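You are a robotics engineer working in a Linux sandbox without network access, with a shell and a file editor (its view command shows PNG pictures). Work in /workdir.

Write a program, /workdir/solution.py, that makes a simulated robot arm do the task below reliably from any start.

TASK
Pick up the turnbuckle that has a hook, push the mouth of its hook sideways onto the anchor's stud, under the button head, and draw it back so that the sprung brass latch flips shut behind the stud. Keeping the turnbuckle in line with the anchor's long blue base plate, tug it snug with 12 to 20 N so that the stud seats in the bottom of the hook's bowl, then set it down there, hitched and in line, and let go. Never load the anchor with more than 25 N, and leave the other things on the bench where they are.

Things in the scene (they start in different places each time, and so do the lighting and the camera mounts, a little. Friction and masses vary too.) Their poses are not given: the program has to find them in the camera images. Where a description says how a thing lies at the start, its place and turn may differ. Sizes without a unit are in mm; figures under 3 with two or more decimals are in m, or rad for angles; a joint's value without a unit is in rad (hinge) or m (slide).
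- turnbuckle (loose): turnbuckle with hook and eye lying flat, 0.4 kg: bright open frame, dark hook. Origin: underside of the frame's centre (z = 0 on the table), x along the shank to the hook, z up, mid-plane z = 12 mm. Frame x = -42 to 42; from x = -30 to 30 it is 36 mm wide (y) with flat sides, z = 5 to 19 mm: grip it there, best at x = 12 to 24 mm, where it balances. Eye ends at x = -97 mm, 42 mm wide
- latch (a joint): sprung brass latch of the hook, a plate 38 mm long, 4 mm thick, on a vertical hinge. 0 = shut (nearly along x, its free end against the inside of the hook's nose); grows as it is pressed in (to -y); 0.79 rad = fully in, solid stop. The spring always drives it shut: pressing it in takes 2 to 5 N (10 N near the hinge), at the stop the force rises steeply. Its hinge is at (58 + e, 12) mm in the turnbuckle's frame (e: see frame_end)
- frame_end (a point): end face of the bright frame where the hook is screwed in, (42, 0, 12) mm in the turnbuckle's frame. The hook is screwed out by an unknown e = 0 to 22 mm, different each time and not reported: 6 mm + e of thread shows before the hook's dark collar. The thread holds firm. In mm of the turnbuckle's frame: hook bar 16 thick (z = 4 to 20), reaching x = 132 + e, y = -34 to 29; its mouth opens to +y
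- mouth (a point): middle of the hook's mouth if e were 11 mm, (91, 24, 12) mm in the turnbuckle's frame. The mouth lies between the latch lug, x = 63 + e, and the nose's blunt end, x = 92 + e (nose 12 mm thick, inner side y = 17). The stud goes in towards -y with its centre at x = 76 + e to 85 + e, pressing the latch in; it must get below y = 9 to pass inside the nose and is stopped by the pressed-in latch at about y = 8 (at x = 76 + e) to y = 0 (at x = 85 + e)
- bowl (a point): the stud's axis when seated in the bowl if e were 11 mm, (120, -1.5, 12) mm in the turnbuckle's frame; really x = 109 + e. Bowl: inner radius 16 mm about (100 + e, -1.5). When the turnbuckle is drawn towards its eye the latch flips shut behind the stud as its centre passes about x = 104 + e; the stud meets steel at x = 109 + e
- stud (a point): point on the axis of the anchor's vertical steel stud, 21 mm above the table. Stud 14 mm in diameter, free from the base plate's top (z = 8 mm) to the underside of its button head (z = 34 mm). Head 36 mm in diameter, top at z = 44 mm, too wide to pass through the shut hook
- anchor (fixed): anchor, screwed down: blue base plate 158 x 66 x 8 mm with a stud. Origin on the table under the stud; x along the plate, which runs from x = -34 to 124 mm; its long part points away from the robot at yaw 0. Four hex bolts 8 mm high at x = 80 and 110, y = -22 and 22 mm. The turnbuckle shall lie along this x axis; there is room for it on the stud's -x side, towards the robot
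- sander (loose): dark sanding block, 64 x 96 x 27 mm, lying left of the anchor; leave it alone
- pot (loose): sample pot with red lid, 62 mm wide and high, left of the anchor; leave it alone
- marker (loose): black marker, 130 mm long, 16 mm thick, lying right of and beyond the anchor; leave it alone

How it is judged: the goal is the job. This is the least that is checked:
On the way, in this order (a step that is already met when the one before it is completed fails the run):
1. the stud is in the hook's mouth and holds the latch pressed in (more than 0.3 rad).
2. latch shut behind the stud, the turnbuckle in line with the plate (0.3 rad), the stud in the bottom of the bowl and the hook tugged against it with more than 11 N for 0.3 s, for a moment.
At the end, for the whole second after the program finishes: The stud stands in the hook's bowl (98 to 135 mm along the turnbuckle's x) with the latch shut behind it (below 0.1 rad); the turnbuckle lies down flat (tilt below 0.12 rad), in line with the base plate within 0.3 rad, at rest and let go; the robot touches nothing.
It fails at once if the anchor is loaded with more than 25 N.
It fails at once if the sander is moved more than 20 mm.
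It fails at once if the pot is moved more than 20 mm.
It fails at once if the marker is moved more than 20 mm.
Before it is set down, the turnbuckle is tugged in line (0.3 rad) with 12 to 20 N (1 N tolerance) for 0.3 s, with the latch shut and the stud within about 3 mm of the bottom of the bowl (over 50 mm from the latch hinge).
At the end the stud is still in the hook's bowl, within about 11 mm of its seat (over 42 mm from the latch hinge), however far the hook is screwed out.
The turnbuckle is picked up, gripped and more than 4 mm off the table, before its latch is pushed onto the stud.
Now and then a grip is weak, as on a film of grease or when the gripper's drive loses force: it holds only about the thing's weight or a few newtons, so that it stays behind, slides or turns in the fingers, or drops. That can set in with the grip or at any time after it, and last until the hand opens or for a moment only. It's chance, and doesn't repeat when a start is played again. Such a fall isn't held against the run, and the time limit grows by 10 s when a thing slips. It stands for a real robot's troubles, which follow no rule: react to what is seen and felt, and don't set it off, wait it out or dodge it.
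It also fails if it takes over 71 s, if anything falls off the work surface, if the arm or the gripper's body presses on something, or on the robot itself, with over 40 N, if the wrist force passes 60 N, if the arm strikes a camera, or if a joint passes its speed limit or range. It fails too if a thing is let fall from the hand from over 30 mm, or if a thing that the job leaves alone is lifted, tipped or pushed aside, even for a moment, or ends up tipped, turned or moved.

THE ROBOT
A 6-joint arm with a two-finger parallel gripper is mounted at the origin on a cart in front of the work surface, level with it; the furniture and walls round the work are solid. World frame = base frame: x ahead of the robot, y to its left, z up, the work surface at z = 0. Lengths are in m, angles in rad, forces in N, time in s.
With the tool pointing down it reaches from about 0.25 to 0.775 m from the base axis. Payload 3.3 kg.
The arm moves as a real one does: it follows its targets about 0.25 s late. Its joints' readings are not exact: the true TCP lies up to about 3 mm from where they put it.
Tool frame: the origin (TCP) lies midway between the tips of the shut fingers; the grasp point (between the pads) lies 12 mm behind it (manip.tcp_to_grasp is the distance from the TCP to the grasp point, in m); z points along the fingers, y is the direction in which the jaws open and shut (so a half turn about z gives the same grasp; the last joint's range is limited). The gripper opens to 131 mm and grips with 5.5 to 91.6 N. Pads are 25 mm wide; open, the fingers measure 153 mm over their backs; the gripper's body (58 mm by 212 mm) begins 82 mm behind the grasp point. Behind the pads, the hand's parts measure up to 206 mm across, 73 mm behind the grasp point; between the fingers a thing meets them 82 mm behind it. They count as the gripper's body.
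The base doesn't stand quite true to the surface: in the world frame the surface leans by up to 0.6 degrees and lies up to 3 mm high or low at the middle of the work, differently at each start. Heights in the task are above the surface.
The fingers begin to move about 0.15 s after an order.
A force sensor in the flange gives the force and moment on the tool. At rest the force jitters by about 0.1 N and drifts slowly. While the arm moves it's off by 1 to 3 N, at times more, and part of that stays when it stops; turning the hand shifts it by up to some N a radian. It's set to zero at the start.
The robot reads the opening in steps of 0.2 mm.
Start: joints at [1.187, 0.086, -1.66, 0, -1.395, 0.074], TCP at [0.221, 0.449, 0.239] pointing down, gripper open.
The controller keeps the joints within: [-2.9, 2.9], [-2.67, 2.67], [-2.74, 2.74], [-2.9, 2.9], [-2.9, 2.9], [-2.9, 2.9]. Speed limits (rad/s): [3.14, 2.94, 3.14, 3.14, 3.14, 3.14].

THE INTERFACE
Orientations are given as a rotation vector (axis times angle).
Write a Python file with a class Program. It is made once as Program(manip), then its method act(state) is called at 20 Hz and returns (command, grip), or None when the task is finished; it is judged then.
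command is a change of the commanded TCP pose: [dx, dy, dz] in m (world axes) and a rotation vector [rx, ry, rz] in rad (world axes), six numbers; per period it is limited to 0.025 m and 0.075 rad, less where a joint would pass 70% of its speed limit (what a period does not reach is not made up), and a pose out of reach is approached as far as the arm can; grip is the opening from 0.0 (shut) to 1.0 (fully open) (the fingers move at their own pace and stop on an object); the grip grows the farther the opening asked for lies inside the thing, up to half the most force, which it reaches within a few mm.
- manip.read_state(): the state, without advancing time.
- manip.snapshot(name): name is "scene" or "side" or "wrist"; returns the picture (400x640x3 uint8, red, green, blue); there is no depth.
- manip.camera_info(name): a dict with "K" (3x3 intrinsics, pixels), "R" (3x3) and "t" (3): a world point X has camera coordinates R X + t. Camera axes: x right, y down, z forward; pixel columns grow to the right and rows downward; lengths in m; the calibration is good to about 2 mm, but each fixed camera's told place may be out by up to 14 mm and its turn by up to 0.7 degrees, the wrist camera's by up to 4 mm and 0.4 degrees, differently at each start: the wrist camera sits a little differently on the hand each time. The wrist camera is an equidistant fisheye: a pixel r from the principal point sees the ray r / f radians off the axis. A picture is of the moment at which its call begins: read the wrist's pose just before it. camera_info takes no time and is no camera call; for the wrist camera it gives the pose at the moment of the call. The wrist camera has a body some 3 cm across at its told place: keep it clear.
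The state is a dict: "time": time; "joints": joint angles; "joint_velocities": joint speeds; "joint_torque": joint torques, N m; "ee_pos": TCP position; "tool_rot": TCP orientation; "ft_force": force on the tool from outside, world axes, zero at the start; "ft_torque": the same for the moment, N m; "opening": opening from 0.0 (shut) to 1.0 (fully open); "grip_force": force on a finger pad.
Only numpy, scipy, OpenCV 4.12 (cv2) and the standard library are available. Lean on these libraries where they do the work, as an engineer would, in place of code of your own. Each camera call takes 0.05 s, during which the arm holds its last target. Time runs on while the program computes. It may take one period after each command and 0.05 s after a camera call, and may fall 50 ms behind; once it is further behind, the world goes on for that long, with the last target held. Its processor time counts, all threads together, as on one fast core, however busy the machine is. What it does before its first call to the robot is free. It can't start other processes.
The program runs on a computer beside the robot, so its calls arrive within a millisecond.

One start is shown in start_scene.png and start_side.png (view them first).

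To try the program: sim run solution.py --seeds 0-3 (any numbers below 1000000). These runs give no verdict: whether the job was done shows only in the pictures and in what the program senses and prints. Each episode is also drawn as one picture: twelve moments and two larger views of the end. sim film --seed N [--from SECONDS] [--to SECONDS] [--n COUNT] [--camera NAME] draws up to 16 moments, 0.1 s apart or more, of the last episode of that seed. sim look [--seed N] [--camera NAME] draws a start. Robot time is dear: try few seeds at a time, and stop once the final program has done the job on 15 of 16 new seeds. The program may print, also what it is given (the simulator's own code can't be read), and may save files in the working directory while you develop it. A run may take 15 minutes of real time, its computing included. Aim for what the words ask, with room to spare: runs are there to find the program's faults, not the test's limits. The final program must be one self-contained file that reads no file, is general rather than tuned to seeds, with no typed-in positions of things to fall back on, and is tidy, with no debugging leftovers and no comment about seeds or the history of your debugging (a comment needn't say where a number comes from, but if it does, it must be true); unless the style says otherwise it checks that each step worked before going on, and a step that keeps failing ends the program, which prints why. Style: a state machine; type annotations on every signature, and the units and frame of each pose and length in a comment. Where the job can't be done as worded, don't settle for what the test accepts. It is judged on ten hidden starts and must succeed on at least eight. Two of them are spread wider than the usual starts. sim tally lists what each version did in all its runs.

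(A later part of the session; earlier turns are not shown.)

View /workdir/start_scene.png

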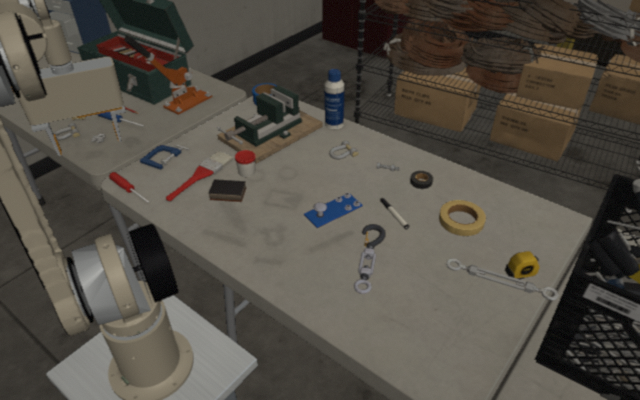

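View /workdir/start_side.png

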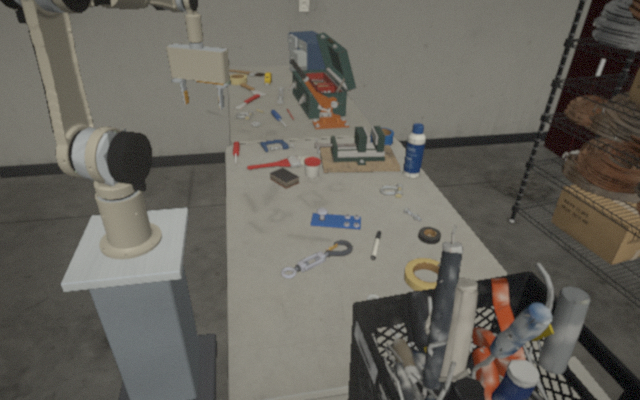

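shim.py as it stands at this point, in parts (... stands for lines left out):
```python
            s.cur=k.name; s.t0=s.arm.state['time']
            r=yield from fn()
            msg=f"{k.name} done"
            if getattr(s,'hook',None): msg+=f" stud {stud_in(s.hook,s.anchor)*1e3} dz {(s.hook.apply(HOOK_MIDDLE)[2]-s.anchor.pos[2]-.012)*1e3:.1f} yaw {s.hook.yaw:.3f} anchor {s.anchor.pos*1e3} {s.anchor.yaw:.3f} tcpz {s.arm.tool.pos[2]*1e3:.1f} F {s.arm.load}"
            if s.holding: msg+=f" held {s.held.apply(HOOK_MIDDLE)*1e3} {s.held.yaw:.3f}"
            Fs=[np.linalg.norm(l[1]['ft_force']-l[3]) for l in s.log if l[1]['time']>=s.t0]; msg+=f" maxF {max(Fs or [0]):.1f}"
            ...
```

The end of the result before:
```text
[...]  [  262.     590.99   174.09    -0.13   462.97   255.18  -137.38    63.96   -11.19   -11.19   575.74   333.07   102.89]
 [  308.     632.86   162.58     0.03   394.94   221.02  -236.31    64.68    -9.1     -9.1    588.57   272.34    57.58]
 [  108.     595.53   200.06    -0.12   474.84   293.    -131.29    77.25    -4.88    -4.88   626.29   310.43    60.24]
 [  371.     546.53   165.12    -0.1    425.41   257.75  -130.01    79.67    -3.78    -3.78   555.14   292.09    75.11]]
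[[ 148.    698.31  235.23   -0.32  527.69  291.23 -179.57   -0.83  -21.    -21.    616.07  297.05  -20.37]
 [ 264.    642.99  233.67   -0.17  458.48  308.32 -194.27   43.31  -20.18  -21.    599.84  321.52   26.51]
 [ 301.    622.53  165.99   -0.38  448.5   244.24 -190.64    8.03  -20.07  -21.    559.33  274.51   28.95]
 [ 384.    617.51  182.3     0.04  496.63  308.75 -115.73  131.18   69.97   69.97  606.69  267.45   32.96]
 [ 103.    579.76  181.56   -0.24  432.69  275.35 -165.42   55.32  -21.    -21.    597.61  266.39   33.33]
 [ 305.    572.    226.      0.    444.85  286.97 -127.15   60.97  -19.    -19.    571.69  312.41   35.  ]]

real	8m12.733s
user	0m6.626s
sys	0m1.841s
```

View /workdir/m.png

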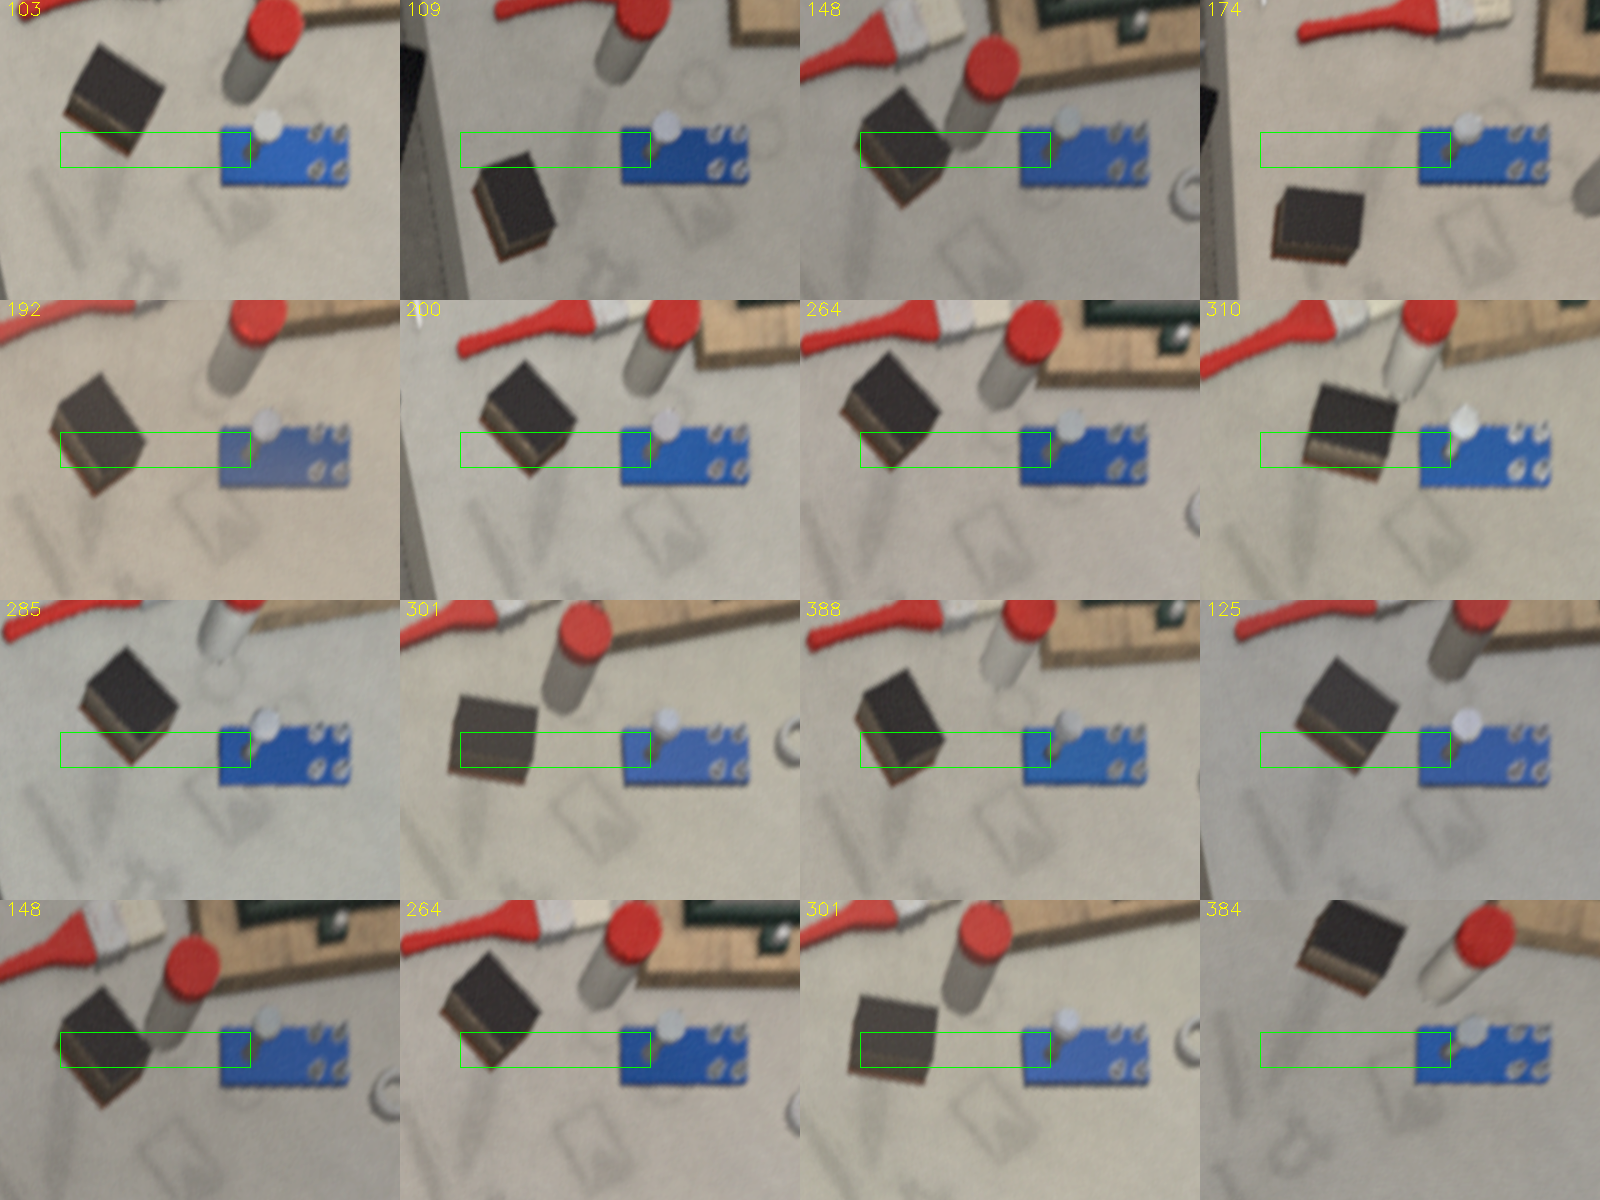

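```bash
cd /workdir; python3 - <<'E'
from util import *
o=[]
for k in (17,18):
    ba=np.load(f'data/ba_{k}.npy'); o.append(cv2.resize(np.hstack([ba[0][120:260,170:400],ba[2][120:260,170:400],ba[1][130:270,220:400],ba[3][130:270,220:400]])[...,::-1],None,fx=2.3,fy=2.3,interpolation=cv2.INTER_CUBIC))
cv2.imwrite('m.png',np.vstack(o))
E
```

View /workdir/m.png

View /workdir/pics/film_22_103.png

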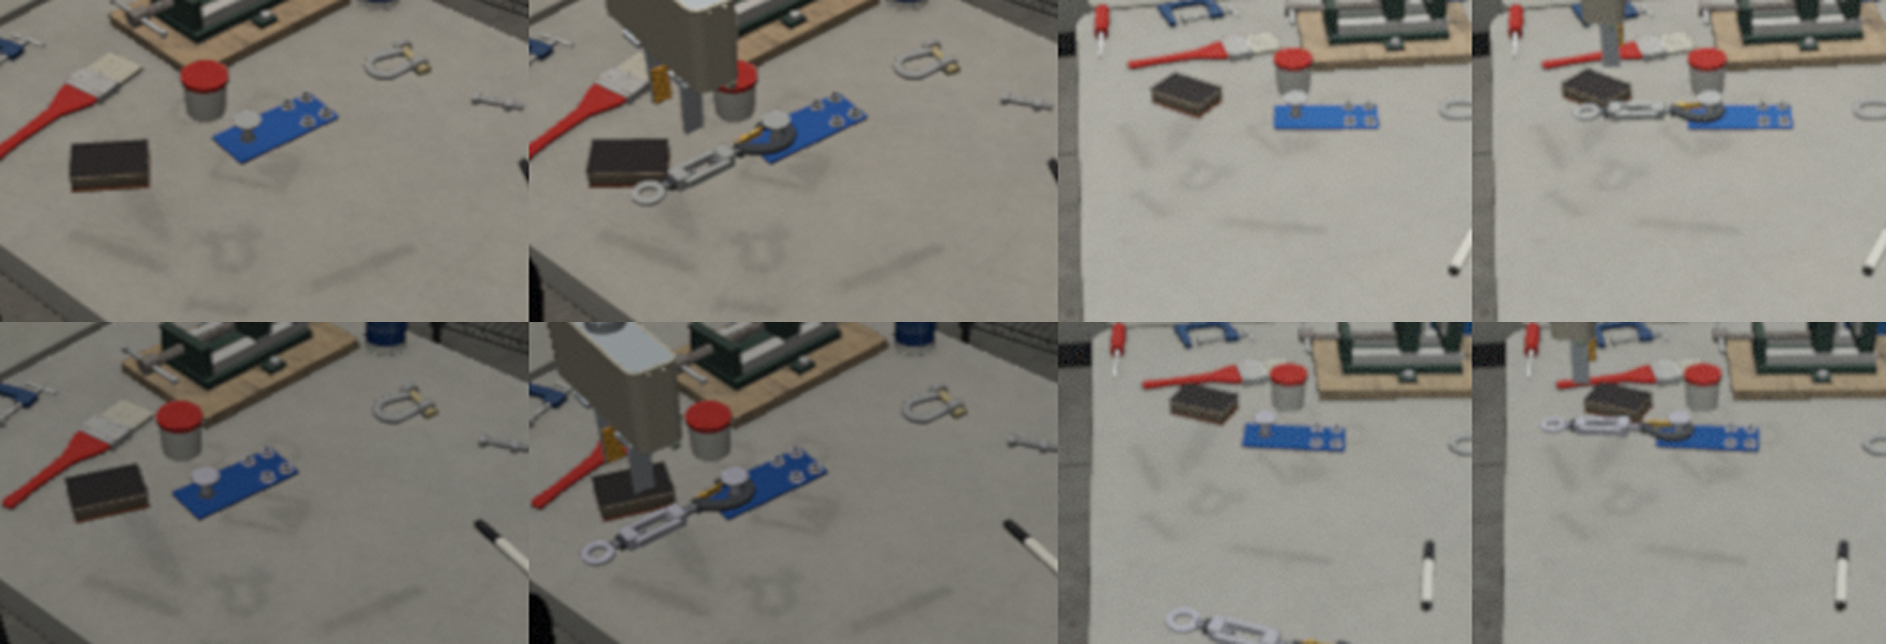

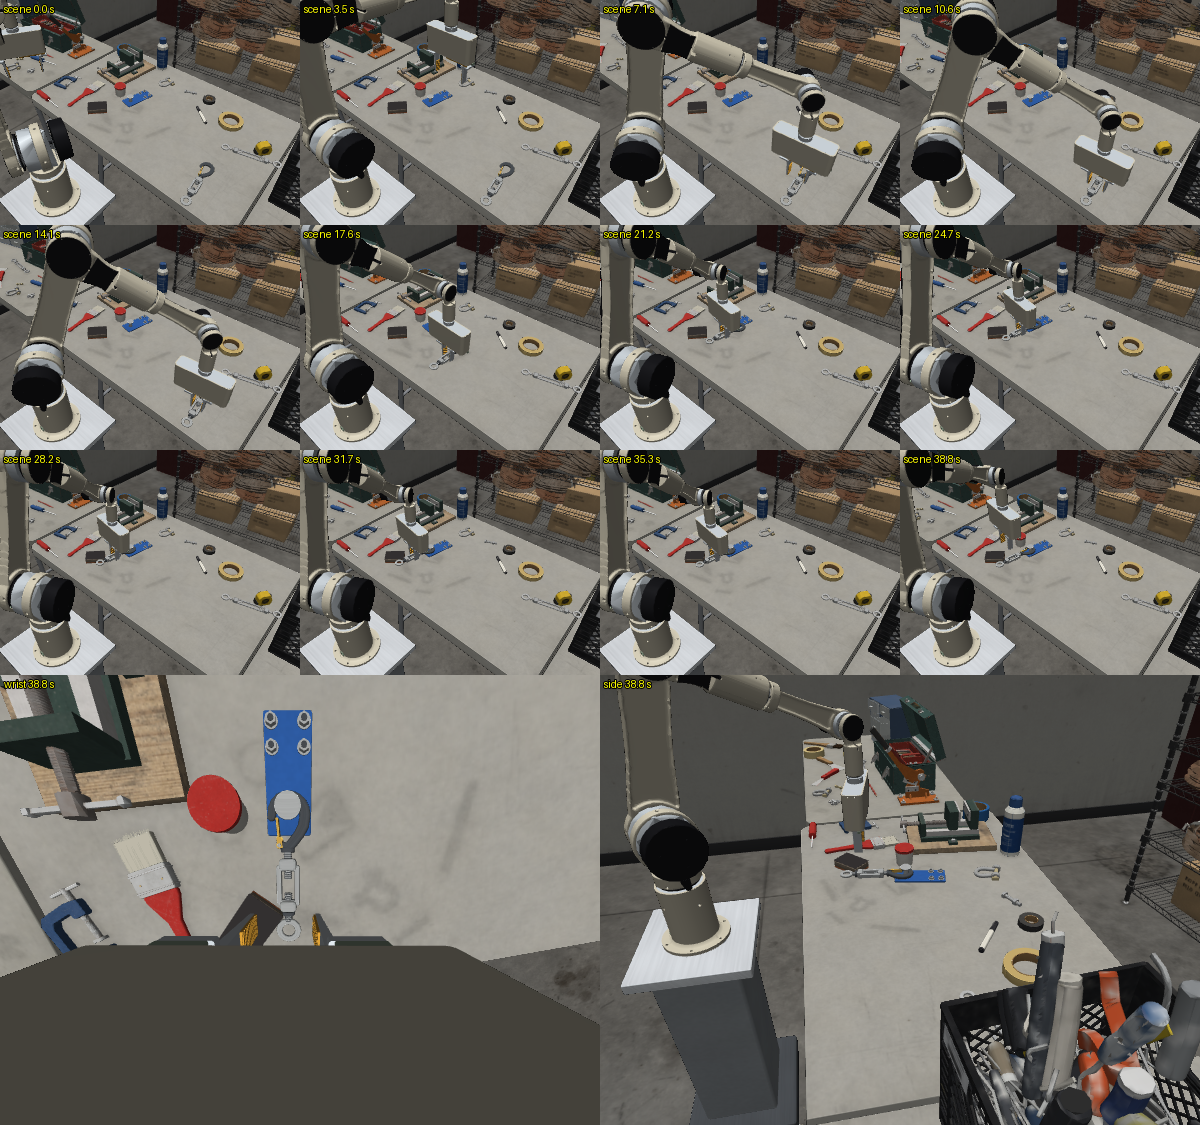

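```bash
cd /workdir; python3 - <<'E'
from ed import Ed
rep=Ed()
rep('''moves and regulates the tug. When a step fails, as when the grip slips, the turnbuckle is put
down and taken afresh, and the job goes on from wherever the stud then stands.
''','''moves and regulates the tug. If other things crowd the anchor, the turnbuckle is skewed about
the stud to miss them. When a step fails, as when the grip slips, the turnbuckle is put down
and taken afresh, and the job goes on from wherever the stud then stands.
''')
rep("from scipy.spatial.transform","from scipy.spatial import KDTree\nfrom scipy.spatial.transform")
rep('''EYE_X = -97 * MM  # end of the eye, if e = 0
EYE_WIDTH = 42 * MM
''','''BODY_DISCS = MM * np.array(  # x, y and radius of discs that cover frame and eye, if e = 0
    [[-76.0, 0.0, 21.0], [-48.0, 0.0, 11.0], [-33.0, 0.0, 14.0], [33.0, 0.0, 14.0],
     *([x, 0.0, 18.5] for x in range(-24, 25, 8))])
''')
rep('''# Perception.
HAND_ROW = 272  # the hand's body fills the wrist picture below this pixel row
''','''# The things to be left alone.
SANDER_HEIGHT = 27 * MM
POT_HEIGHT = 62 * MM
MARKER_HEIGHT = 16 * MM
WANTED_GAP = 12 * MM  # kept from them where there is room
LEAST_GAP = 1.5 * MM  # with less, the job cannot be done without moving them
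# The skew is the turnbuckle's yaw in the anchor frame: rad.
MAX_SKEW = 0.29  # that still counts as in line
END_SKEWS = np.linspace(-0.27, 0.27, 37)  # tried for the tug and the final place
ENTRY_SKEWS = np.linspace(-0.9, 0.9, 37)  # tried for hooking on, relative to the end skew

# Perception.
HAND_ROW = 272  # the hand's body fills the wrist picture below this pixel row
FINGER_ROW = 212  # the fingers show below this one
''')
rep('''WIDE_SEARCH = (10''','''LANE_X = np.arange(-0.26, 0.10, MAP_CELL)  # m, anchor frame: where other things are mapped
LANE_Y = np.arange(-0.35, 0.25, MAP_CELL)  # m, anchor frame
WIDE_SEARCH = (10''')
rep('''MAX_OPENING = 131 * MM
''','''MAX_OPENING = 131 * MM
FINGER_WIDTH = 25 * MM
FINGER_THICKNESS = 11 * MM
''')
rep('''INSPECT_SPOT = MM''','''LANE_SPOT = MM * np.array([-185.0, 0.0, 270.0])  # anchor frame: the stud's -x side is in view
INSPECT_SPOT = MM''')
rep("OVER_HEAD_HEIGHT = 54 * MM  # clears the stud's head","HIGH_CARRY_HEIGHT = 70 * MM  # clears the stud, the sander and the pot as well")
rep("MIN_HEAD_GAP = 12 * MM  # kept sideways from the stud's head at the carrying height","MIN_HEAD_GAP = 12 * MM  # kept sideways from the stud's head at CARRY_HEIGHT")
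rep('''GRASP_OPENING = 60 * MM
''','''WIDE_OPENING = 60 * MM  # for the first grasp, while the camera's offset is unknown
NARROW_OPENING = 48 * MM  # from then on
''')
# geometry
rep('''# An outline has one row''','''def turnbuckle_discs(screw_out: float) -> Array:
    """Rows of x, y, radius (m, hook frame): discs that cover the turnbuckle seen from above."""
    latch = latch_points(0.0) * [1, 1, 0] + 3 * MM * UP
    return np.vstack([bar_samples(20)[0], latch, [COLLAR_X, 0.0, COLLAR_RADIUS],
                      BODY_DISCS - [screw_out, 0.0, 0.0]])


def balance_x(screw_out: float) -> float:
    """Where the turnbuckle balances (m, hook frame) at a screw-out (m)."""
    return float(np.interp(screw_out, [0.0, MAX_SCREW_OUT], BALANCE_X))


def finger_discs(screw_out: float) -> Array:
    """Rows of x, y, radius (m, hook frame): discs that cover the fingers as they let go."""
    radius = FINGER_THICKNESS / 2
    return np.array([[balance_x(screw_out) + along * (FINGER_WIDTH / 2 - radius),
                      side * (NARROW_OPENING / 2 + radius), radius]
                     for along in (-1.2, 0.0, 1.2) for side in (-1, 1)])


# An outline has one row''')
rep('''        self.red, green, blue = (colour / max(float(np.median(colour[BENCH_PATCH])), 1.0)
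                                 for colour in cv2.split(smooth))
        self.value = cv2.max(cv2.max(self.red, green), blue)  # low on the hook alone
''','''        self.red, self.green, blue = (colour / max(float(np.median(colour[BENCH_PATCH])), 1.0)
                                      for colour in cv2.split(smooth))
        self.value = cv2.max(cv2.max(self.red, self.green), blue)  # low on the hook, not the plate
''')
rep('''

# ---------------------------------------------------------------------------- planning
''','''

@dataclass(frozen=True)
class Clutter:
    """The things to be left alone, seen from above: points x, y (m, anchor frame)."""

    tall: KDTree  # those that reach above the turnbuckle at CARRY_HEIGHT
    every: KDTree


def blobs(mask: Array, width: float) -> Array:
    """The patches of a top view that are a width (m) wide somewhere, but not as long as floor."""
    mask = mask.astype(np.uint8)
    _, labels, stats, _ = cv2.connectedComponentsWithStats(mask)
    cores = labels[2 * MAP_CELL * cv2.distanceTransform(mask, cv2.DIST_L2, 5) > width]
    lengths = MAP_CELL * stats[:, [cv2.CC_STAT_WIDTH, cv2.CC_STAT_HEIGHT]].max(axis=1)
    return np.isin(labels, cores) & (lengths[labels] < 0.25)


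def map_clutter(picture: Picture, anchor: Pose, hook: Pose) -> Clutter:
    """Map the dark sander, the pot's red lid and the black and white marker. Poses: world."""
    def top_view(channel: Array, height: float) -> Array:  # at a height (m) above the table
        return picture.sample(channel[:FINGER_ROW], anchor.apply(grid(LANE_X, LANE_Y, height)))

    cells = grid(LANE_X, LANE_Y, 0.0)
    plate_x, plate_y = np.abs(cells[..., 0] - PLATE_X.mean()), np.abs(cells[..., 1])
    on_plate = (plate_x < np.ptp(PLATE_X) / 2 + 5 * MM) & (plate_y < PLATE_WIDTH / 2 + 5 * MM)
    discs = np.vstack([turnbuckle_discs(0.0), turnbuckle_discs(MAX_SCREW_OUT)])
    distance, nearest = KDTree(discs[:, :2]).query((hook.inv() @ anchor).apply(cells)[..., :2])
    other = ~on_plate & (distance > discs[nearest, 2] + 10 * MM)

    sander = blobs(other & (top_view(picture.value, SANDER_HEIGHT) < 0.68), 30 * MM)
    pot = blobs(top_view(picture.red - 2 * picture.green, POT_HEIGHT) > 0.2, 48 * MM)
    value = np.nan_to_num(top_view(picture.value, MARKER_HEIGHT), nan=1.0)
    ridge = cv2.morphologyEx(value, cv2.MORPH_TOPHAT, np.ones((13, 13), np.uint8))
    marker = blobs(other & ((value < 0.6) | ((value > 1.1) & (ridge > 0.15))), 9 * MM)
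    return Clutter(KDTree(cells[sander | pot, :2]), KDTree(cells[sander | pot | marker, :2]))


# ---------------------------------------------------------------------------- planning
''')
rep('''def hook_at(anchor: Pose, stud: Array, height: float) -> Pose:
    """The hook (world frame) in line, at a height (m), with the stud at x, y (m, hook frame)."""
    return anchor @ Pose.level(-stud[0], -stud[1], height, 0.0)
''','''def hook_at(stud: Array, skew: float, height: float = RIDE_HEIGHT) -> Pose:
    """The hook (anchor frame) at a skew (rad) and height (m), the stud at x, y (m, hook frame)."""
    return Pose.level(0.0, 0.0, height, skew) @ Pose.level(-stud[0], -stud[1], 0.0, 0.0)


def swing(start: float, end: float) -> list[Pose]:
    """Hook poses (anchor frame) that turn about the latched stud from skew to skew (rad)."""
    skews = np.linspace(start, end, 1 + int(np.ceil(abs(end - start) / 0.06)))
    return [hook_at(DRAW_PATH[-1], skew) for skew in skews]
''')
rep('''    body = [[x, 0.0, EYE_WIDTH / 2] for x in np.linspace(EYE_X, COLLAR_X, 16)]
    latch = latch_points(0.0) * [1, 1, 0] + 3 * MM * UP
    discs = np.vstack([bar_samples(20)[0], body, latch])  # x, y, radius in m, hook frame
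''','''    discs = turnbuckle_discs(MAX_SCREW_OUT / 2)
''')
rep('''

# ---------------------------------------------------------------------------- the arm
''','''

def clutter_gap(things: KDTree, discs: Array, hooks: list[Pose]) -> float:
    """The least gap (m) from things to discs (hook frame) over hook poses (anchor frame)."""
    centres = np.array([hook.apply(discs * [1, 1, 0])[:, :2] for hook in hooks])
    return float(np.min(things.query(centres)[0] - discs[:, 2])) - MAP_CELL / 2


def plan_skews(things: KDTree, discs: Array) -> tuple[float, float, float]:
    """The least entry and end skews (rad) at which discs miss the things, and the gap left (m)."""
    def end_gap(skew: float) -> float:
        hooks = [hook_at(stud, skew) for stud in (DRAW_PATH[-1], SEAT)]
        return min(clutter_gap(things, discs, hooks), WANTED_GAP)

    def entry_gap(skew: float) -> float:
        studs = [*np.linspace(APPROACH, PUSH_PATH[0], 6), PUSH_PATH[1], *DRAW_PATH]
        hooks = [hook_at(stud, skew) for stud in studs] + swing(skew, end)
        return min(clutter_gap(things, discs, hooks), end_gap(end))

    end = max(sorted(END_SKEWS, key=abs), key=end_gap)
    entry = max((end + offset for offset in sorted(ENTRY_SKEWS, key=abs)), key=entry_gap)
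    return entry, end, entry_gap(entry)


# ---------------------------------------------------------------------------- the arm
''')
rep('''    INSPECT = auto()
''','''    MAP_CLUTTER = auto()
    INSPECT = auto()
    PLAN = auto()
''')
rep('''    TUG = auto()
''','''    LINE_UP = auto()
    TUG = auto()
''')
rep('''    DONE = auto()
''','''    DONE = auto()
    STOPPED = auto()
''')
rep('''             State.INSPECT: State.FIND_HOOK, State.VERIFY: State.INSPECT}''','''             State.MAP_CLUTTER: State.FIND_ANCHOR, State.INSPECT: State.FIND_HOOK,
             State.VERIFY: State.INSPECT}''')
rep('''    screw_out: float  # m
    grasp_level: float  # m, world z of the TCP when the fingers closed
''','''    clutter: Clutter  # anchor frame
    screw_out: float  # m
    footprint: Array  # discs that cover turnbuckle and fingers: x, y, radius in m, hook frame
    entry_skew: float  # rad, while hooking on
    end_skew: float  # rad, for the tug and the final place
    grasp_level: float  # m, world z of the TCP when the fingers closed
''')
rep('''        self.holding = False
        self.tugged = False
''','''        self.planned = False
        self.holding = False
        self.tugged = False
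        self.straddle = WIDE_OPENING  # m, opening about the frame
''')
rep('''            State.INSPECT: self.inspect, State.GRASP: self.grasp, State.LIFT: self.lift,
            State.CARRY: self.carry, State.ALIGN: self.align, State.PUSH_ON: self.push_on,
            State.DRAW_BACK: self.draw_back, State.TUG: self.tug, State.SET_DOWN: self.set_down,
            State.VERIFY: self.verify, State.RECOVER: self.recover}
''','''            State.MAP_CLUTTER: self.map_lane, State.INSPECT: self.inspect, State.PLAN: self.plan,
            State.GRASP: self.grasp, State.LIFT: self.lift, State.CARRY: self.carry,
            State.ALIGN: self.align, State.PUSH_ON: self.push_on, State.DRAW_BACK: self.draw_back,
            State.LINE_UP: self.line_up, State.TUG: self.tug, State.SET_DOWN: self.set_down,
            State.VERIFY: self.verify, State.RECOVER: self.recover}
''')
rep("while state is not State.DONE:","while state not in (State.DONE, State.STOPPED):")
rep('''                if setbacks[state] == MAX_SETBACKS:
                    yield from self.put_down()
                    yield from self.release()
                    self.report(f"giving up, {state.name} keeps failing: {setback}")
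                    return
                state = FALLBACKS.get(state, State.RECOVER)
''','''                if setbacks[state] < MAX_SETBACKS:
                    state = FALLBACKS.get(state, State.RECOVER)
                else:
                    self.report(f"stopping, {state.name} keeps failing: {setback}")
                    yield from self.put_down()
                    yield from self.release()
                    state = State.STOPPED
''')
rep('''        if abs((self.anchor.inv() @ self.hook).yaw) > 0.15:
''','''        if abs(self.skew) > MAX_SKEW or abs(self.skew - self.end_skew) > 0.12:
''')
rep('''    def check_hitch(self, picture: Picture, max_play: float) -> None:
        """A Setback unless latched, in line, and with the stud within a play (m) of its seat."""
        play = np.linalg.norm(stud_in(self.hook, self.anchor) - SEAT)
''','''    def check_latched(self, picture: Picture, max_play: float) -> None:
        """A Setback unless the latch is shut and the stud within a play (m) of its seat."""
        play = np.linalg.norm(self.stud - SEAT)
''')
rep('''not seen shut")
''','''not seen shut")

    def check_in_line(self) -> None:
''')
rep('''    # ---- checks
''','''    @property
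    def stud(self) -> Array:
        """The stud's x, y (m, hook frame), as last seen."""
        return stud_in(self.hook, self.anchor)

    @property
    def skew(self) -> float:
        """The turnbuckle's yaw (rad, anchor frame), as last seen."""
        return (self.anchor.inv() @ self.hook).yaw

    # ---- checks
''')
rep('''    def slide(self, path: list[Array]) -> Motion:
        """Move the hook so that the stud passes along a path (m, hook frame)."""
        def motion() -> Motion:
            for stud in path:
                goal = self.tool_for(hook_at(self.anchor, stud, RIDE_HEIGHT))
                yield from self.arm.move(goal, SLIDE_SPEED, eased=False)
''','''    def slide(self, path: list[Pose]) -> Motion:
        """Move the held hook slowly through poses (anchor frame)."""
        def motion() -> Motion:
            for hook in path:
                goal = self.tool_for(self.anchor @ hook)
                yield from self.arm.move(goal, SLIDE_SPEED, eased=False)
''')
rep('''        yield from arm.set_fingers(GRASP_OPENING)
        yield from arm.move(arm.target.shifted(CLEAR_HEIGHT * UP), HOVER_SPEED)
''','''        yield from arm.set_fingers(self.straddle)
        yield from arm.move(arm.target.shifted(CLEAR_HEIGHT * UP), NEAR_SPEED)
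''')
rep("CARRY_SPEED = 0.12\n","CARRY_SPEED = 0.12\nNEAR_SPEED = 0.06  # with the open fingers about the frame\n")
rep("0.6 * HOVER_SPEED","NEAR_SPEED")
rep('''        self.hook = yield from self.survey(search, "hook")
        return State.INSPECT

    def inspect(self) -> Step:
        """Measure the turnbuckle from close by."""
        self.arm.opening = GRASP_OPENING
        picture = yield from self.look_over()
        screw_out = measure_screw_out(picture, self.hook)
        if screw_out is None:
            raise Setback("cannot see the turnbuckle's lock nut")
        self.screw_out = screw_out
        return State.GRASP
''','''        self.hook = yield from self.survey(search, "hook")
        return State.INSPECT if self.planned else State.MAP_CLUTTER

    def map_lane(self) -> Step:
        """See from straight above what lies about the place where the turnbuckle is to go."""
        yield from self.arm.travel(self.anchor @ Pose(LANE_SPOT, FINGERS_DOWN), TRAVEL_SPEED)
        picture = self.arm.look()
        anchor = fit_anchor(picture, self.anchor)
        if anchor is None:
            raise Setback("the anchor is not where it was seen")
        self.anchor, self.clutter = anchor, map_clutter(picture, anchor, self.hook)
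        return State.INSPECT

    def inspect(self) -> Step:
        """Measure the turnbuckle from close by."""
        self.arm.opening = self.straddle
        picture = yield from self.look_over()
        if self.planned:
            return State.GRASP
        screw_out = measure_screw_out(picture, self.hook)
        if screw_out is None:
            raise Setback("cannot see the turnbuckle's lock nut")
        self.screw_out = screw_out
        return State.PLAN

    def plan(self) -> Step:
        """Choose the skews at which neither turnbuckle nor fingers touch the other things."""
        self.footprint = np.vstack([turnbuckle_discs(self.screw_out), finger_discs(self.screw_out)])
        self.entry_skew, self.end_skew, gap = plan_skews(self.clutter.every, self.footprint)
        yield self.arm.target
        if gap < LEAST_GAP:
            self.report("stopping: the turnbuckle cannot be hitched in line with the base plate "
                        "without moving something that must be left alone")
            return State.STOPPED
        self.report(f"hooking on at {self.entry_skew:+.2f} rad and tugging at {self.end_skew:+.2f} "
                    f"rad to the base plate, at least {gap / MM:.0f} mm clear of other things")
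        self.planned = True
        return State.GRASP
''')
rep('''        balance = np.interp(self.screw_out, [0.0, MAX_SCREW_OUT], BALANCE_X)
        spot = self.hook @ Pose(np.array([balance, self.jaw_offset, 0.0]), FINGERS_DOWN)  # world
''','''        on_frame = np.array([balance_x(self.screw_out), self.jaw_offset, 0.0])  # m, hook frame
        spot = self.hook @ Pose(on_frame, FINGERS_DOWN)  # world frame
''')
rep('''        self.jaw_offset = self.held.inv().pos[1]
''','''        self.jaw_offset, self.straddle = self.held.inv().pos[1], NARROW_OPENING
''')
rep('''            stud = stud_in(self.hook, self.anchor)
            if is_in_hook(stud):
                past_nose = stud[0] > DRAW_PATH[0, 0] and stud[1] < PUSH_PATH[0, 1]
                return State.DRAW_BACK if past_nose or stud[1] < 5 * MM else State.PUSH_ON
''','''            if is_in_hook(self.stud):
                return self.resume()
''')
rep('''    def carry(self) -> Step:
        """Bring the hook's mouth beside the stud: low, unless the stud is in the way."""
        start = self.arm.target
        goal = self.tool_for(hook_at(self.anchor, APPROACH, 0.0)).at_height(start.pos[2])
        route = [goal]
        if any(head_gap(start.towards(goal, share) @ self.held, self.anchor)[0] < MIN_HEAD_GAP
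               for share in np.linspace(0.05, 1, 20)):
            over = self.grasp_level + OVER_HEAD_HEIGHT
            route = [start.at_height(over), goal.at_height(over), goal]
''','''    def resume(self) -> State:
        """The state that goes on from where the stud already stands in the hook."""
        x, y = self.stud
        if x > SEAT[0] - 7 * MM:
            return State.LINE_UP
        past_nose = x > DRAW_PATH[0, 0] and y < PUSH_PATH[0, 1]
        return State.DRAW_BACK if past_nose or y < 5 * MM else State.PUSH_ON

    def carry(self) -> Step:
        """Bring the hook's mouth beside the stud: low, unless something tall is in the way."""
        start = self.arm.target
        goal = self.tool_for(self.anchor @ hook_at(APPROACH, self.entry_skew))
        goal = goal.at_height(start.pos[2])
        hooks = [start.towards(goal, share) @ self.held for share in np.linspace(0.04, 1, 25)]
        route = [goal]
        if (min(head_gap(hook, self.anchor)[0] for hook in hooks) < MIN_HEAD_GAP
                or clutter_gap(self.clutter.tall, self.footprint,
                               [self.anchor.inv() @ hook for hook in hooks]) < WANTED_GAP):
            high = self.grasp_level + HIGH_CARRY_HEIGHT
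            route = [start.at_height(high), goal.at_height(high), goal]
''')
rep('''"""Servo the hook into line, its mouth facing the free part of the stud."""''','''"""Servo the hook until its mouth faces the free part of the stud."""''')
rep("goal = hook_at(self.anchor, ENTRY, RIDE_HEIGHT)","goal = self.anchor @ hook_at(ENTRY, self.entry_skew)")
rep('''        y = stud_in(self.hook, self.anchor)[1]
''','''        y = self.stud[1]
''')
rep("yield from self.slide([*lead_in, PUSH_PATH[-1]])","yield from self.slide([hook_at(stud, self.entry_skew) for stud in [*lead_in, PUSH_PATH[1]]])")
rep("np.linalg.norm(stud_in(self.hook, self.anchor) - PUSH_PATH[-1])","np.linalg.norm(self.stud - PUSH_PATH[1])")
rep('''        x = stud_in(self.hook, self.anchor)[0]
        yield from self.slide([*(stud for stud in DRAW_PATH[:-1] if stud[0] > x), DRAW_PATH[-1]])
        self.check_hitch(self.see_hook_and_anchor(), 6 * MM)
        return State.TUG
''','''        ahead = DRAW_PATH[DRAW_PATH[:, 0] > self.stud[0]]
        yield from self.slide([hook_at(stud, self.entry_skew) for stud in ahead])
        self.check_latched(self.see_hook_and_anchor(), 6 * MM)
        return State.LINE_UP

    def line_up(self) -> Step:
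        """Turn the turnbuckle about the stud into line with the base plate."""
        yield from self.slide(swing(self.skew, self.end_skew))
        self.check_latched(self.see_hook_and_anchor(), 6 * MM)
        self.check_in_line()
        return State.TUG
''')
rep('''"""Pull along the base plate until''','''"""Pull towards the eye until''')
rep("along = self.anchor.ahead","along = self.hook.ahead")
rep('''        self.check_hitch(self.see_hook_and_anchor(), 2.5 * MM)
''','''        self.check_latched(self.see_hook_and_anchor(), 2.5 * MM)
        self.check_in_line()
''')
rep("arm.back_off(self.anchor.ahead,","arm.back_off(self.hook.ahead,")
rep("tipped_up(hook_at(self.anchor, SLACK_SEAT, height))","tipped_up(self.anchor @ hook_at(SLACK_SEAT, self.end_skew, height))")
rep('''        self.check_hitch(picture, 6 * MM)
''','''        self.check_latched(picture, 6 * MM)
        self.check_in_line()
''')
rep('''            yield from self.arm.travel(expected @ Pose(INSPECT_SPOT, FINGERS_DOWN), HOVER_SPEED)
''','''            yield from self.arm.travel(expected @ Pose(INSPECT_SPOT, FINGERS_DOWN), TRAVEL_SPEED)
''')
rep('''                       0.3 if eased else PERIOD)''','''                       0.4 if eased else PERIOD)''')
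E
cat >> shim.py <<'E'
_mc=map_clutter
def map_clutter(p,a,h):
    r=_mc(p,a,h); _mc.last=(p,a,h,r); return r
E
python3 - <<'E'
from ed import Ed
rep=Ed('/workdir/shim.py')
rep("if getattr(s,'hook',None): msg+=f\" stud","if getattr(s,'hook',None): msg+=f\" skew {s.skew:.3f} stud")
E
cat > lane.py <<'E'
import sys; from load import *
out=[]
for k in sys.argv[1:]:
    S=load(k); i=[i for i,s in enumerate(S) if s[0]=='MAP_CLUTTER'][-1]; st,p,h,a,_,t=S[i]; a=fit_anchor(p,a); C=map_clutter(p,a,h)
    ins=[s for s in S if s[0]=='INSPECT'][0]; e=measure_screw_out(ins[1],fit_hook(ins[1],ins[2],a,WIDE_SEARCH)); D=np.vstack([turnbuckle_discs(e),finger_discs(e)]); en,nd,g=plan_skews(C.every,D); print(k,e,en,nd,g)
    xs=np.arange(-.26,.1,.001); ys=np.arange(.25,-.35,-.001); im=cv2.remap(p.im[...,::-1],p.project(a.apply(grid(xs,ys,.027))).astype(np.float32),None,1); im=cv2.convertScaleAbs(im,alpha=1.3)
    px=lambda q:(int(round((q[0]+.26)*1e3)),int(round((.25-q[1])*1e3)))
    for q in C.every.data: cv2.circle(im,px(q),0,(0,255,255))
    for q in C.tall.data: cv2.circle(im,px(q),0,(255,0,255))
    for hk,col in ((hook_at(APPROACH,en),(255,128,0)),(hook_at(SEAT,nd),(0,200,0))):
        for q,r in zip(hk.apply(D*[1,1,0]),D[:,2]): cv2.circle(im,px(q),int(r*1e3),col)
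    ba=np.load(f'data/ba_{k}.npy').astype(int); d=np.abs(cv2.GaussianBlur((ba[3]-ba[1]).astype(np.float32),(0,0),.8)).max(2)[130:290,230:410]; d2=np.abs(cv2.GaussianBlur((ba[2]-ba[0]).astype(np.float32),(0,0),.8)).max(2)[120:280,160:460]
    f=lambda d,b:cv2.resize(np.dstack([b,b,np.maximum(b,np.clip((d-5)*16,0,255))]).astype(np.uint8),(360,int(360*d.shape[0]/d.shape[1])))
    cv2.putText(im,k,(5,15),0,.6,(0,255,255)); out.append(np.vstack([im,f(d,ba[1].mean(2)[130:290,230:410]),f(d2,ba[0].mean(2)[120:280,160:460])]))
cv2.imwrite('m.png',np.hstack(out))
E
cat solution.py shim.py > dev.py; rm data/i_*; for s in 109 103 119 145; do sim run dev.py --seeds $s | cut -c1-215 | grep -v "FIND_\|LIFT done\|lies hitched\|SET_DOWN done\|1 run\|PLAN done"; done; python3 lane.py 19 20 21 22
```

View /workdir/m.png

```text
seed 109: ran (44.4 s, 0.25 s of it while the program computed)
  peaks (forces smoothed over 0.04 s; joint_speed as a share of its limit): {'wrist_N': 17.09, 'joint_speed': 0.32}
  printed:
      5.3 s  MAP_CLUTTER done skew -0.042 stud [ 34.5 350.1] dz 9.2 yaw -0.174 anchor [520.7 195.4  -5.3] -0.132 tcpz 266.3 F [1.2 1.1 0.1] maxF 3.7
      7.5 s  INSPECT done skew -0.040 stud [ 37.2 348.8] dz 7.1 yaw -0.173 anchor [520.7 195.4  -5.3] -0.132 tcpz 114.6 F [1.2 1.6 0.4] maxF 4.0 e 13.0
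      7.7 s  hooking on at -0.51 rad and tugging at -0.06 rad to the base plate, at least 12 mm clear of other things
     12.7 s  GRASP done skew -0.037 stud [ 38.8 351.5] dz 8.1 yaw -0.169 anchor [520.7 195.4  -5.3] -0.132 tcpz 5.7 F [-0.1 -0.1 -4.8] held [84.2  3.2 -9.2] -0.004 maxF 13.1
     20.9 s  CARRY done skew -0.510 stud [80.9 63.5] dz 31.5 yaw -0.642 anchor [520.7 195.4  -5.3] -0.132 tcpz 28.3 F [1.1 0.5 0.2] held [84.2  3.3 -9.2] -0.004 maxF 2.2
     23.0 s  ALIGN done skew -0.512 stud [81.2 45.7] dz 9.3 yaw -0.637 anchor [516.3 196.2  -1.6] -0.125 tcpz 10.5 F [ 0.   0.  -0.2] held [84.2  3.3 -9.2] -0.005 maxF 1.2
     26.9 s  PUSH_ON done skew -0.506 stud [84.2  8.1] dz 9.7 yaw -0.636 anchor [516.4 196.1  -1.6] -0.130 tcpz 10.7 F [-3.1 -2.  -0.5] held [84.1  3.4 -9.4] -0.004 maxF 4.2
     29.6 s  DRAW_BACK done skew -0.512 stud [106.2  -1.7] dz 8.1 yaw -0.638 anchor [516.6 195.7  -0.3] -0.126 tcpz 10.4 F [ 0.6  0.2 -0.4] held [84.2  3.3 -9.3] -0.006 maxF 4.0
     34.6 s  LINE_UP done skew -0.063 stud [107.1  -1.1] dz 9.8 yaw -0.190 anchor [518.  195.9  -0.8] -0.127 tcpz 11.7 F [-0.4  0.6 -0.7] held [84.2  3.2 -9.3] -0.003 maxF 1.3
     37.2 s  tugged snug with 15.3 N
     37.2 s  TUG done skew -0.061 stud [109.1  -1.6] dz 10.6 yaw -0.189 anchor [518.  195.9  -0.6] -0.128 tcpz 12.8 F [14.9 -3.8 -2.6] held [84.3  3.3 -8.5] -0.005 maxF 15.6
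     43.0 s  VERIFY done skew -0.060 stud [107.8  -1.9] dz 3.7 yaw -0.188 anchor [518.8 195.6  -1.7] -0.128 tcpz 112.2 F [0.1 0.3 4.1] maxF 5.2
    saved 19
seed 109 drawn, picture: /workdir/pics/film_24_109.png
seed 103: ran (40.35 s, 0.25 s of it while the program computed)
  peaks (forces smoothed over 0.04 s; joint_speed as a share of its limit): {'wrist_N': 16.96, 'joint_speed': 0.39}
  printed:
      5.2 s  MAP_CLUTTER done skew 0.331 stud [293.6 524. ] dz -0.8 yaw 0.132 anchor [595.2 178.8  -6.9] -0.199 tcpz 264.9 F [-1.2 -1.9 -0.2] maxF 4.4
      8.2 s  INSPECT done skew 0.328 stud [292.4 518.5] dz 0.6 yaw 0.129 anchor [595.2 178.8  -6.9] -0.199 tcpz 103.1 F [-1.1 -1.6  0.2] maxF 4.5 e 3.5
      8.3 s  hooking on at +0.23 rad and tugging at +0.23 rad to the base plate, at least 12 mm clear of other things
     13.2 s  GRASP done skew 0.330 stud [293.5 518.6] dz 1.5 yaw 0.131 anchor [595.2 178.8  -6.9] -0.199 tcpz -1.6 F [-0.   0.6 -2.2] held [79.7  1.5 -8.2] -0.002 maxF 11.7
     21.0 s  CARRY done skew 0.226 stud [81.3 65.1] dz 23.5 yaw 0.027 anchor [595.2 178.8  -6.9] -0.199 tcpz 20.5 F [-0.  -0.2  0.4] held [79.7  1.6 -8.1] -0.003 maxF 1.9
     22.9 s  ALIGN done skew 0.226 stud [81.1 45.5] dz 9.2 yaw 0.033 anchor [594.  178.6  -4.8] -0.193 tcpz 8.0 F [-0.1 -0.2 -0.1] held [79.7  1.6 -8.2] -0.003 maxF 1.0
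     26.8 s  PUSH_ON done skew 0.225 stud [83.5  7.4] dz 9.2 yaw 0.032 anchor [594.4 178.1  -4.4] -0.194 tcpz 8.3 F [-1.3 -4.  -0.1] held [79.6  1.7 -8.4] -0.002 maxF 4.3
     29.4 s  DRAW_BACK done skew 0.228 stud [105.8  -1.8] dz 9.7 yaw 0.032 anchor [594.6 178.2  -4.5] -0.196 tcpz 8.8 F [ 0.2  0.  -0. ] held [79.8  1.6 -8.3] -0.004 maxF 4.3
     29.6 s  LINE_UP done skew 0.228 stud [105.9  -1.7] dz 9.7 yaw 0.032 anchor [594.5 178.2  -4.6] -0.196 tcpz 8.7 F [ 0.3  0.3 -0.1] held [79.8  1.6 -8.3] -0.004 maxF 0.7
     33.4 s  tugged snug with 15.4 N
     33.4 s  TUG done skew 0.224 stud [109.  -2.] dz 11.0 yaw 0.028 anchor [594.5 178.2  -4.6] -0.196 tcpz 10.1 F [15.4  0.1 -3.6] held [79.8  1.6 -7.3] -0.003 maxF 15.9
     38.9 s  VERIFY done skew 0.218 stud [107.6  -1.9] dz 3.2 yaw 0.023 anchor [594.6 178.4  -5.4] -0.195 tcpz 104.9 F [0.  0.1 3.5] maxF 4.2
    saved 20
seed 103 drawn, picture: /workdir/pics/film_25_103.png
seed 119: ran (39.5 s, 0.25 s of it while the program computed)
  peaks (forces smoothed over 0.04 s; joint_speed as a share of its limit): {'wrist_N': 16.75, 'joint_speed': 0.36}
  printed:
      5.5 s  MAP_CLUTTER done skew -0.268 stud [-141.1  435.3] dz 2.4 yaw -0.481 anchor [533.4 213.8  -5. ] -0.213 tcpz 267.1 F [-2.  -3.3  0. ] maxF 6.3
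      8.1 s  INSPECT done skew -0.261 stud [-135.8  432.7] dz 1.2 yaw -0.474 anchor [533.4 213.8  -5. ] -0.213 tcpz 108.1 F [-3.4 -3.3  0.5] maxF 5.8 e 12.5
      8.2 s  hooking on at +0.25 rad and tugging at +0.20 rad to the base plate, at least 12 mm clear of other things
     13.2 s  GRASP done skew -0.258 stud [-134.9  433.8] dz 2.0 yaw -0.471 anchor [533.4 213.8  -5. ] -0.213 tcpz 0.0 F [ 0.5  0.4 -1.5] held [84.9  0.9 -9. ] -0.003 maxF 12.3
     19.8 s  CARRY done skew 0.243 stud [80.8 65.5] dz 24.1 yaw 0.030 anchor [533.4 213.8  -5. ] -0.213 tcpz 22.1 F [2.  0.2 0.3] held [84.8  0.9 -9. ] -0.003 maxF 2.5
     21.6 s  ALIGN done skew 0.245 stud [81.1 45.6] dz 9.4 yaw 0.034 anchor [532.4 213.6  -1.5] -0.212 tcpz 10.9 F [-0.1  0.3  0. ] held [84.8  0.9 -9. ] -0.002 maxF 2.0
     25.6 s  PUSH_ON done skew 0.241 stud [84.2  7.6] dz 9.2 yaw 0.032 anchor [532.8 213.1  -1. ] -0.209 tcpz 10.7 F [-0.9 -3.7 -0.5] held [84.7  1.  -9.5] -0.000 maxF 4.1
     28.1 s  DRAW_BACK done skew 0.249 stud [105.6  -1.9] dz 9.7 yaw 0.039 anchor [532.9 213.1  -1.4] -0.210 tcpz 11.1 F [ 0.2  0.5 -0.2] held [84.9  0.9 -9.1] -0.003 maxF 4.4
     29.1 s  LINE_UP done skew 0.196 stud [105.7  -1.7] dz 9.8 yaw -0.013 anchor [532.9 213.2  -1.4] -0.209 tcpz 11.1 F [-0.4  0.1 -0.3] held [84.8  0.9 -9.2] -0.003 maxF 0.8
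     32.1 s  tugged snug with 15.5 N
     32.1 s  TUG done skew 0.192 stud [109.   -1.9] dz 10.2 yaw -0.018 anchor [532.9 213.2  -1.1] -0.209 tcpz 12.1 F [15.5 -0.8 -3.5] held [84.9  1.  -8.4] -0.001 maxF 16.0
     38.0 s  VERIFY done skew 0.190 stud [107.6  -1.7] dz 4.1 yaw -0.021 anchor [533.  213.2  -2.7] -0.210 tcpz 106.6 F [0.6 0.3 3.4] maxF 5.2
    saved 21
seed 119 drawn, picture: /workdir/pics/film_26_119.png
seed 145: ran (35.59 s, 0.24 s of it while the program computed)
  peaks (forces smoothed over 0.04 s; joint_speed as a share of its limit): {'wrist_N': 17.25, 'joint_speed': 0.41}
  printed:
      4.8 s  MAP_CLUTTER done skew 0.454 stud [134.5 125.8] dz 2.4 yaw 0.288 anchor [612.3  85.2  -4.4] -0.165 tcpz 268.5 F [ 1.  -2.2 -0.3] maxF 4.2
      6.6 s  INSPECT done skew 0.452 stud [134.2 125.8] dz 3.6 yaw 0.287 anchor [612.3  85.2  -4.4] -0.165 tcpz 108.7 F [ 0.6 -0.6  0.4] maxF 2.8 e 15.5
      6.7 s  hooking on at +0.00 rad and tugging at +0.00 rad to the base plate, at least 12 mm clear of other things
     12.1 s  GRASP done skew 0.453 stud [134.1 125.5] dz 4.9 yaw 0.287 anchor [612.3  85.2  -4.4] -0.165 tcpz 1.6 F [ 0.3  0.3 -4.8] held [ 85.6   0.5 -11. ] -0.001 maxF 11.0
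     16.1 s  CARRY done skew 0.000 stud [80.5 64. ] dz 28.0 yaw -0.165 anchor [612.3  85.2  -4.4] -0.165 tcpz 24.0 F [ 0.2 -1.   0.2] held [ 85.6   0.5 -11. ] 0.001 maxF 2.5
     18.0 s  ALIGN done skew 0.001 stud [81.4 45.7] dz 9.0 yaw -0.163 anchor [610.7  84.4  -0.4] -0.164 tcpz 9.6 F [-0.1 -0.1 -0.1] held [ 85.6   0.5 -11. ] 0.000 maxF 1.1
     21.9 s  PUSH_ON done skew -0.002 stud [84.   7.5] dz 9.3 yaw -0.165 anchor [611.2  83.9  -0.2] -0.164 tcpz 10.0 F [-2.1 -3.4 -0.4] held [ 85.6   0.6 -11.1] 0.001 maxF 4.4
     24.4 s  DRAW_BACK done skew -0.000 stud [105.8  -1.9] dz 9.5 yaw -0.162 anchor [611.4  83.9  -0.2] -0.162 tcpz 10.0 F [ 0.   0.2 -0.5] held [ 85.6   0.5 -11.3] -0.001 maxF 4.4
     24.6 s  LINE_UP done skew 0.000 stud [106.   -1.9] dz 9.5 yaw -0.162 anchor [611.4  83.9  -0.2] -0.163 tcpz 9.9 F [ 0.5  0.1 -0.4] held [ 85.6   0.5 -11.3] -0.001 maxF 0.7
     28.2 s  tugged snug with 15.5 N
     28.2 s  TUG done skew -0.001 stud [109.  -2.] dz 11.2 yaw -0.163 anchor [611.4  84.   -0.4] -0.162 tcpz 11.7 F [15.3 -2.9 -2.5] held [ 85.7   0.6 -10.2] 0.001 maxF 15.6
     34.1 s  VERIFY done skew 0.001 stud [107.3  -1.7] dz 3.2 yaw -0.164 anchor [611.5  84.5  -1.4] -0.165 tcpz 108.1 F [0.  0.5 4.6] maxF 6.3
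    saved 22
seed 145 drawn, picture: /workdir/pics/film_27_145.png
19 0.013000000000000001 -0.51 -0.06 0.011782354184130667
20 0.0034999999999999996 0.22500000000000003 0.22500000000000003 0.012
21 0.0125 0.24500000000000005 0.195 0.012
22 0.0155 0.0 0.0 0.012
```

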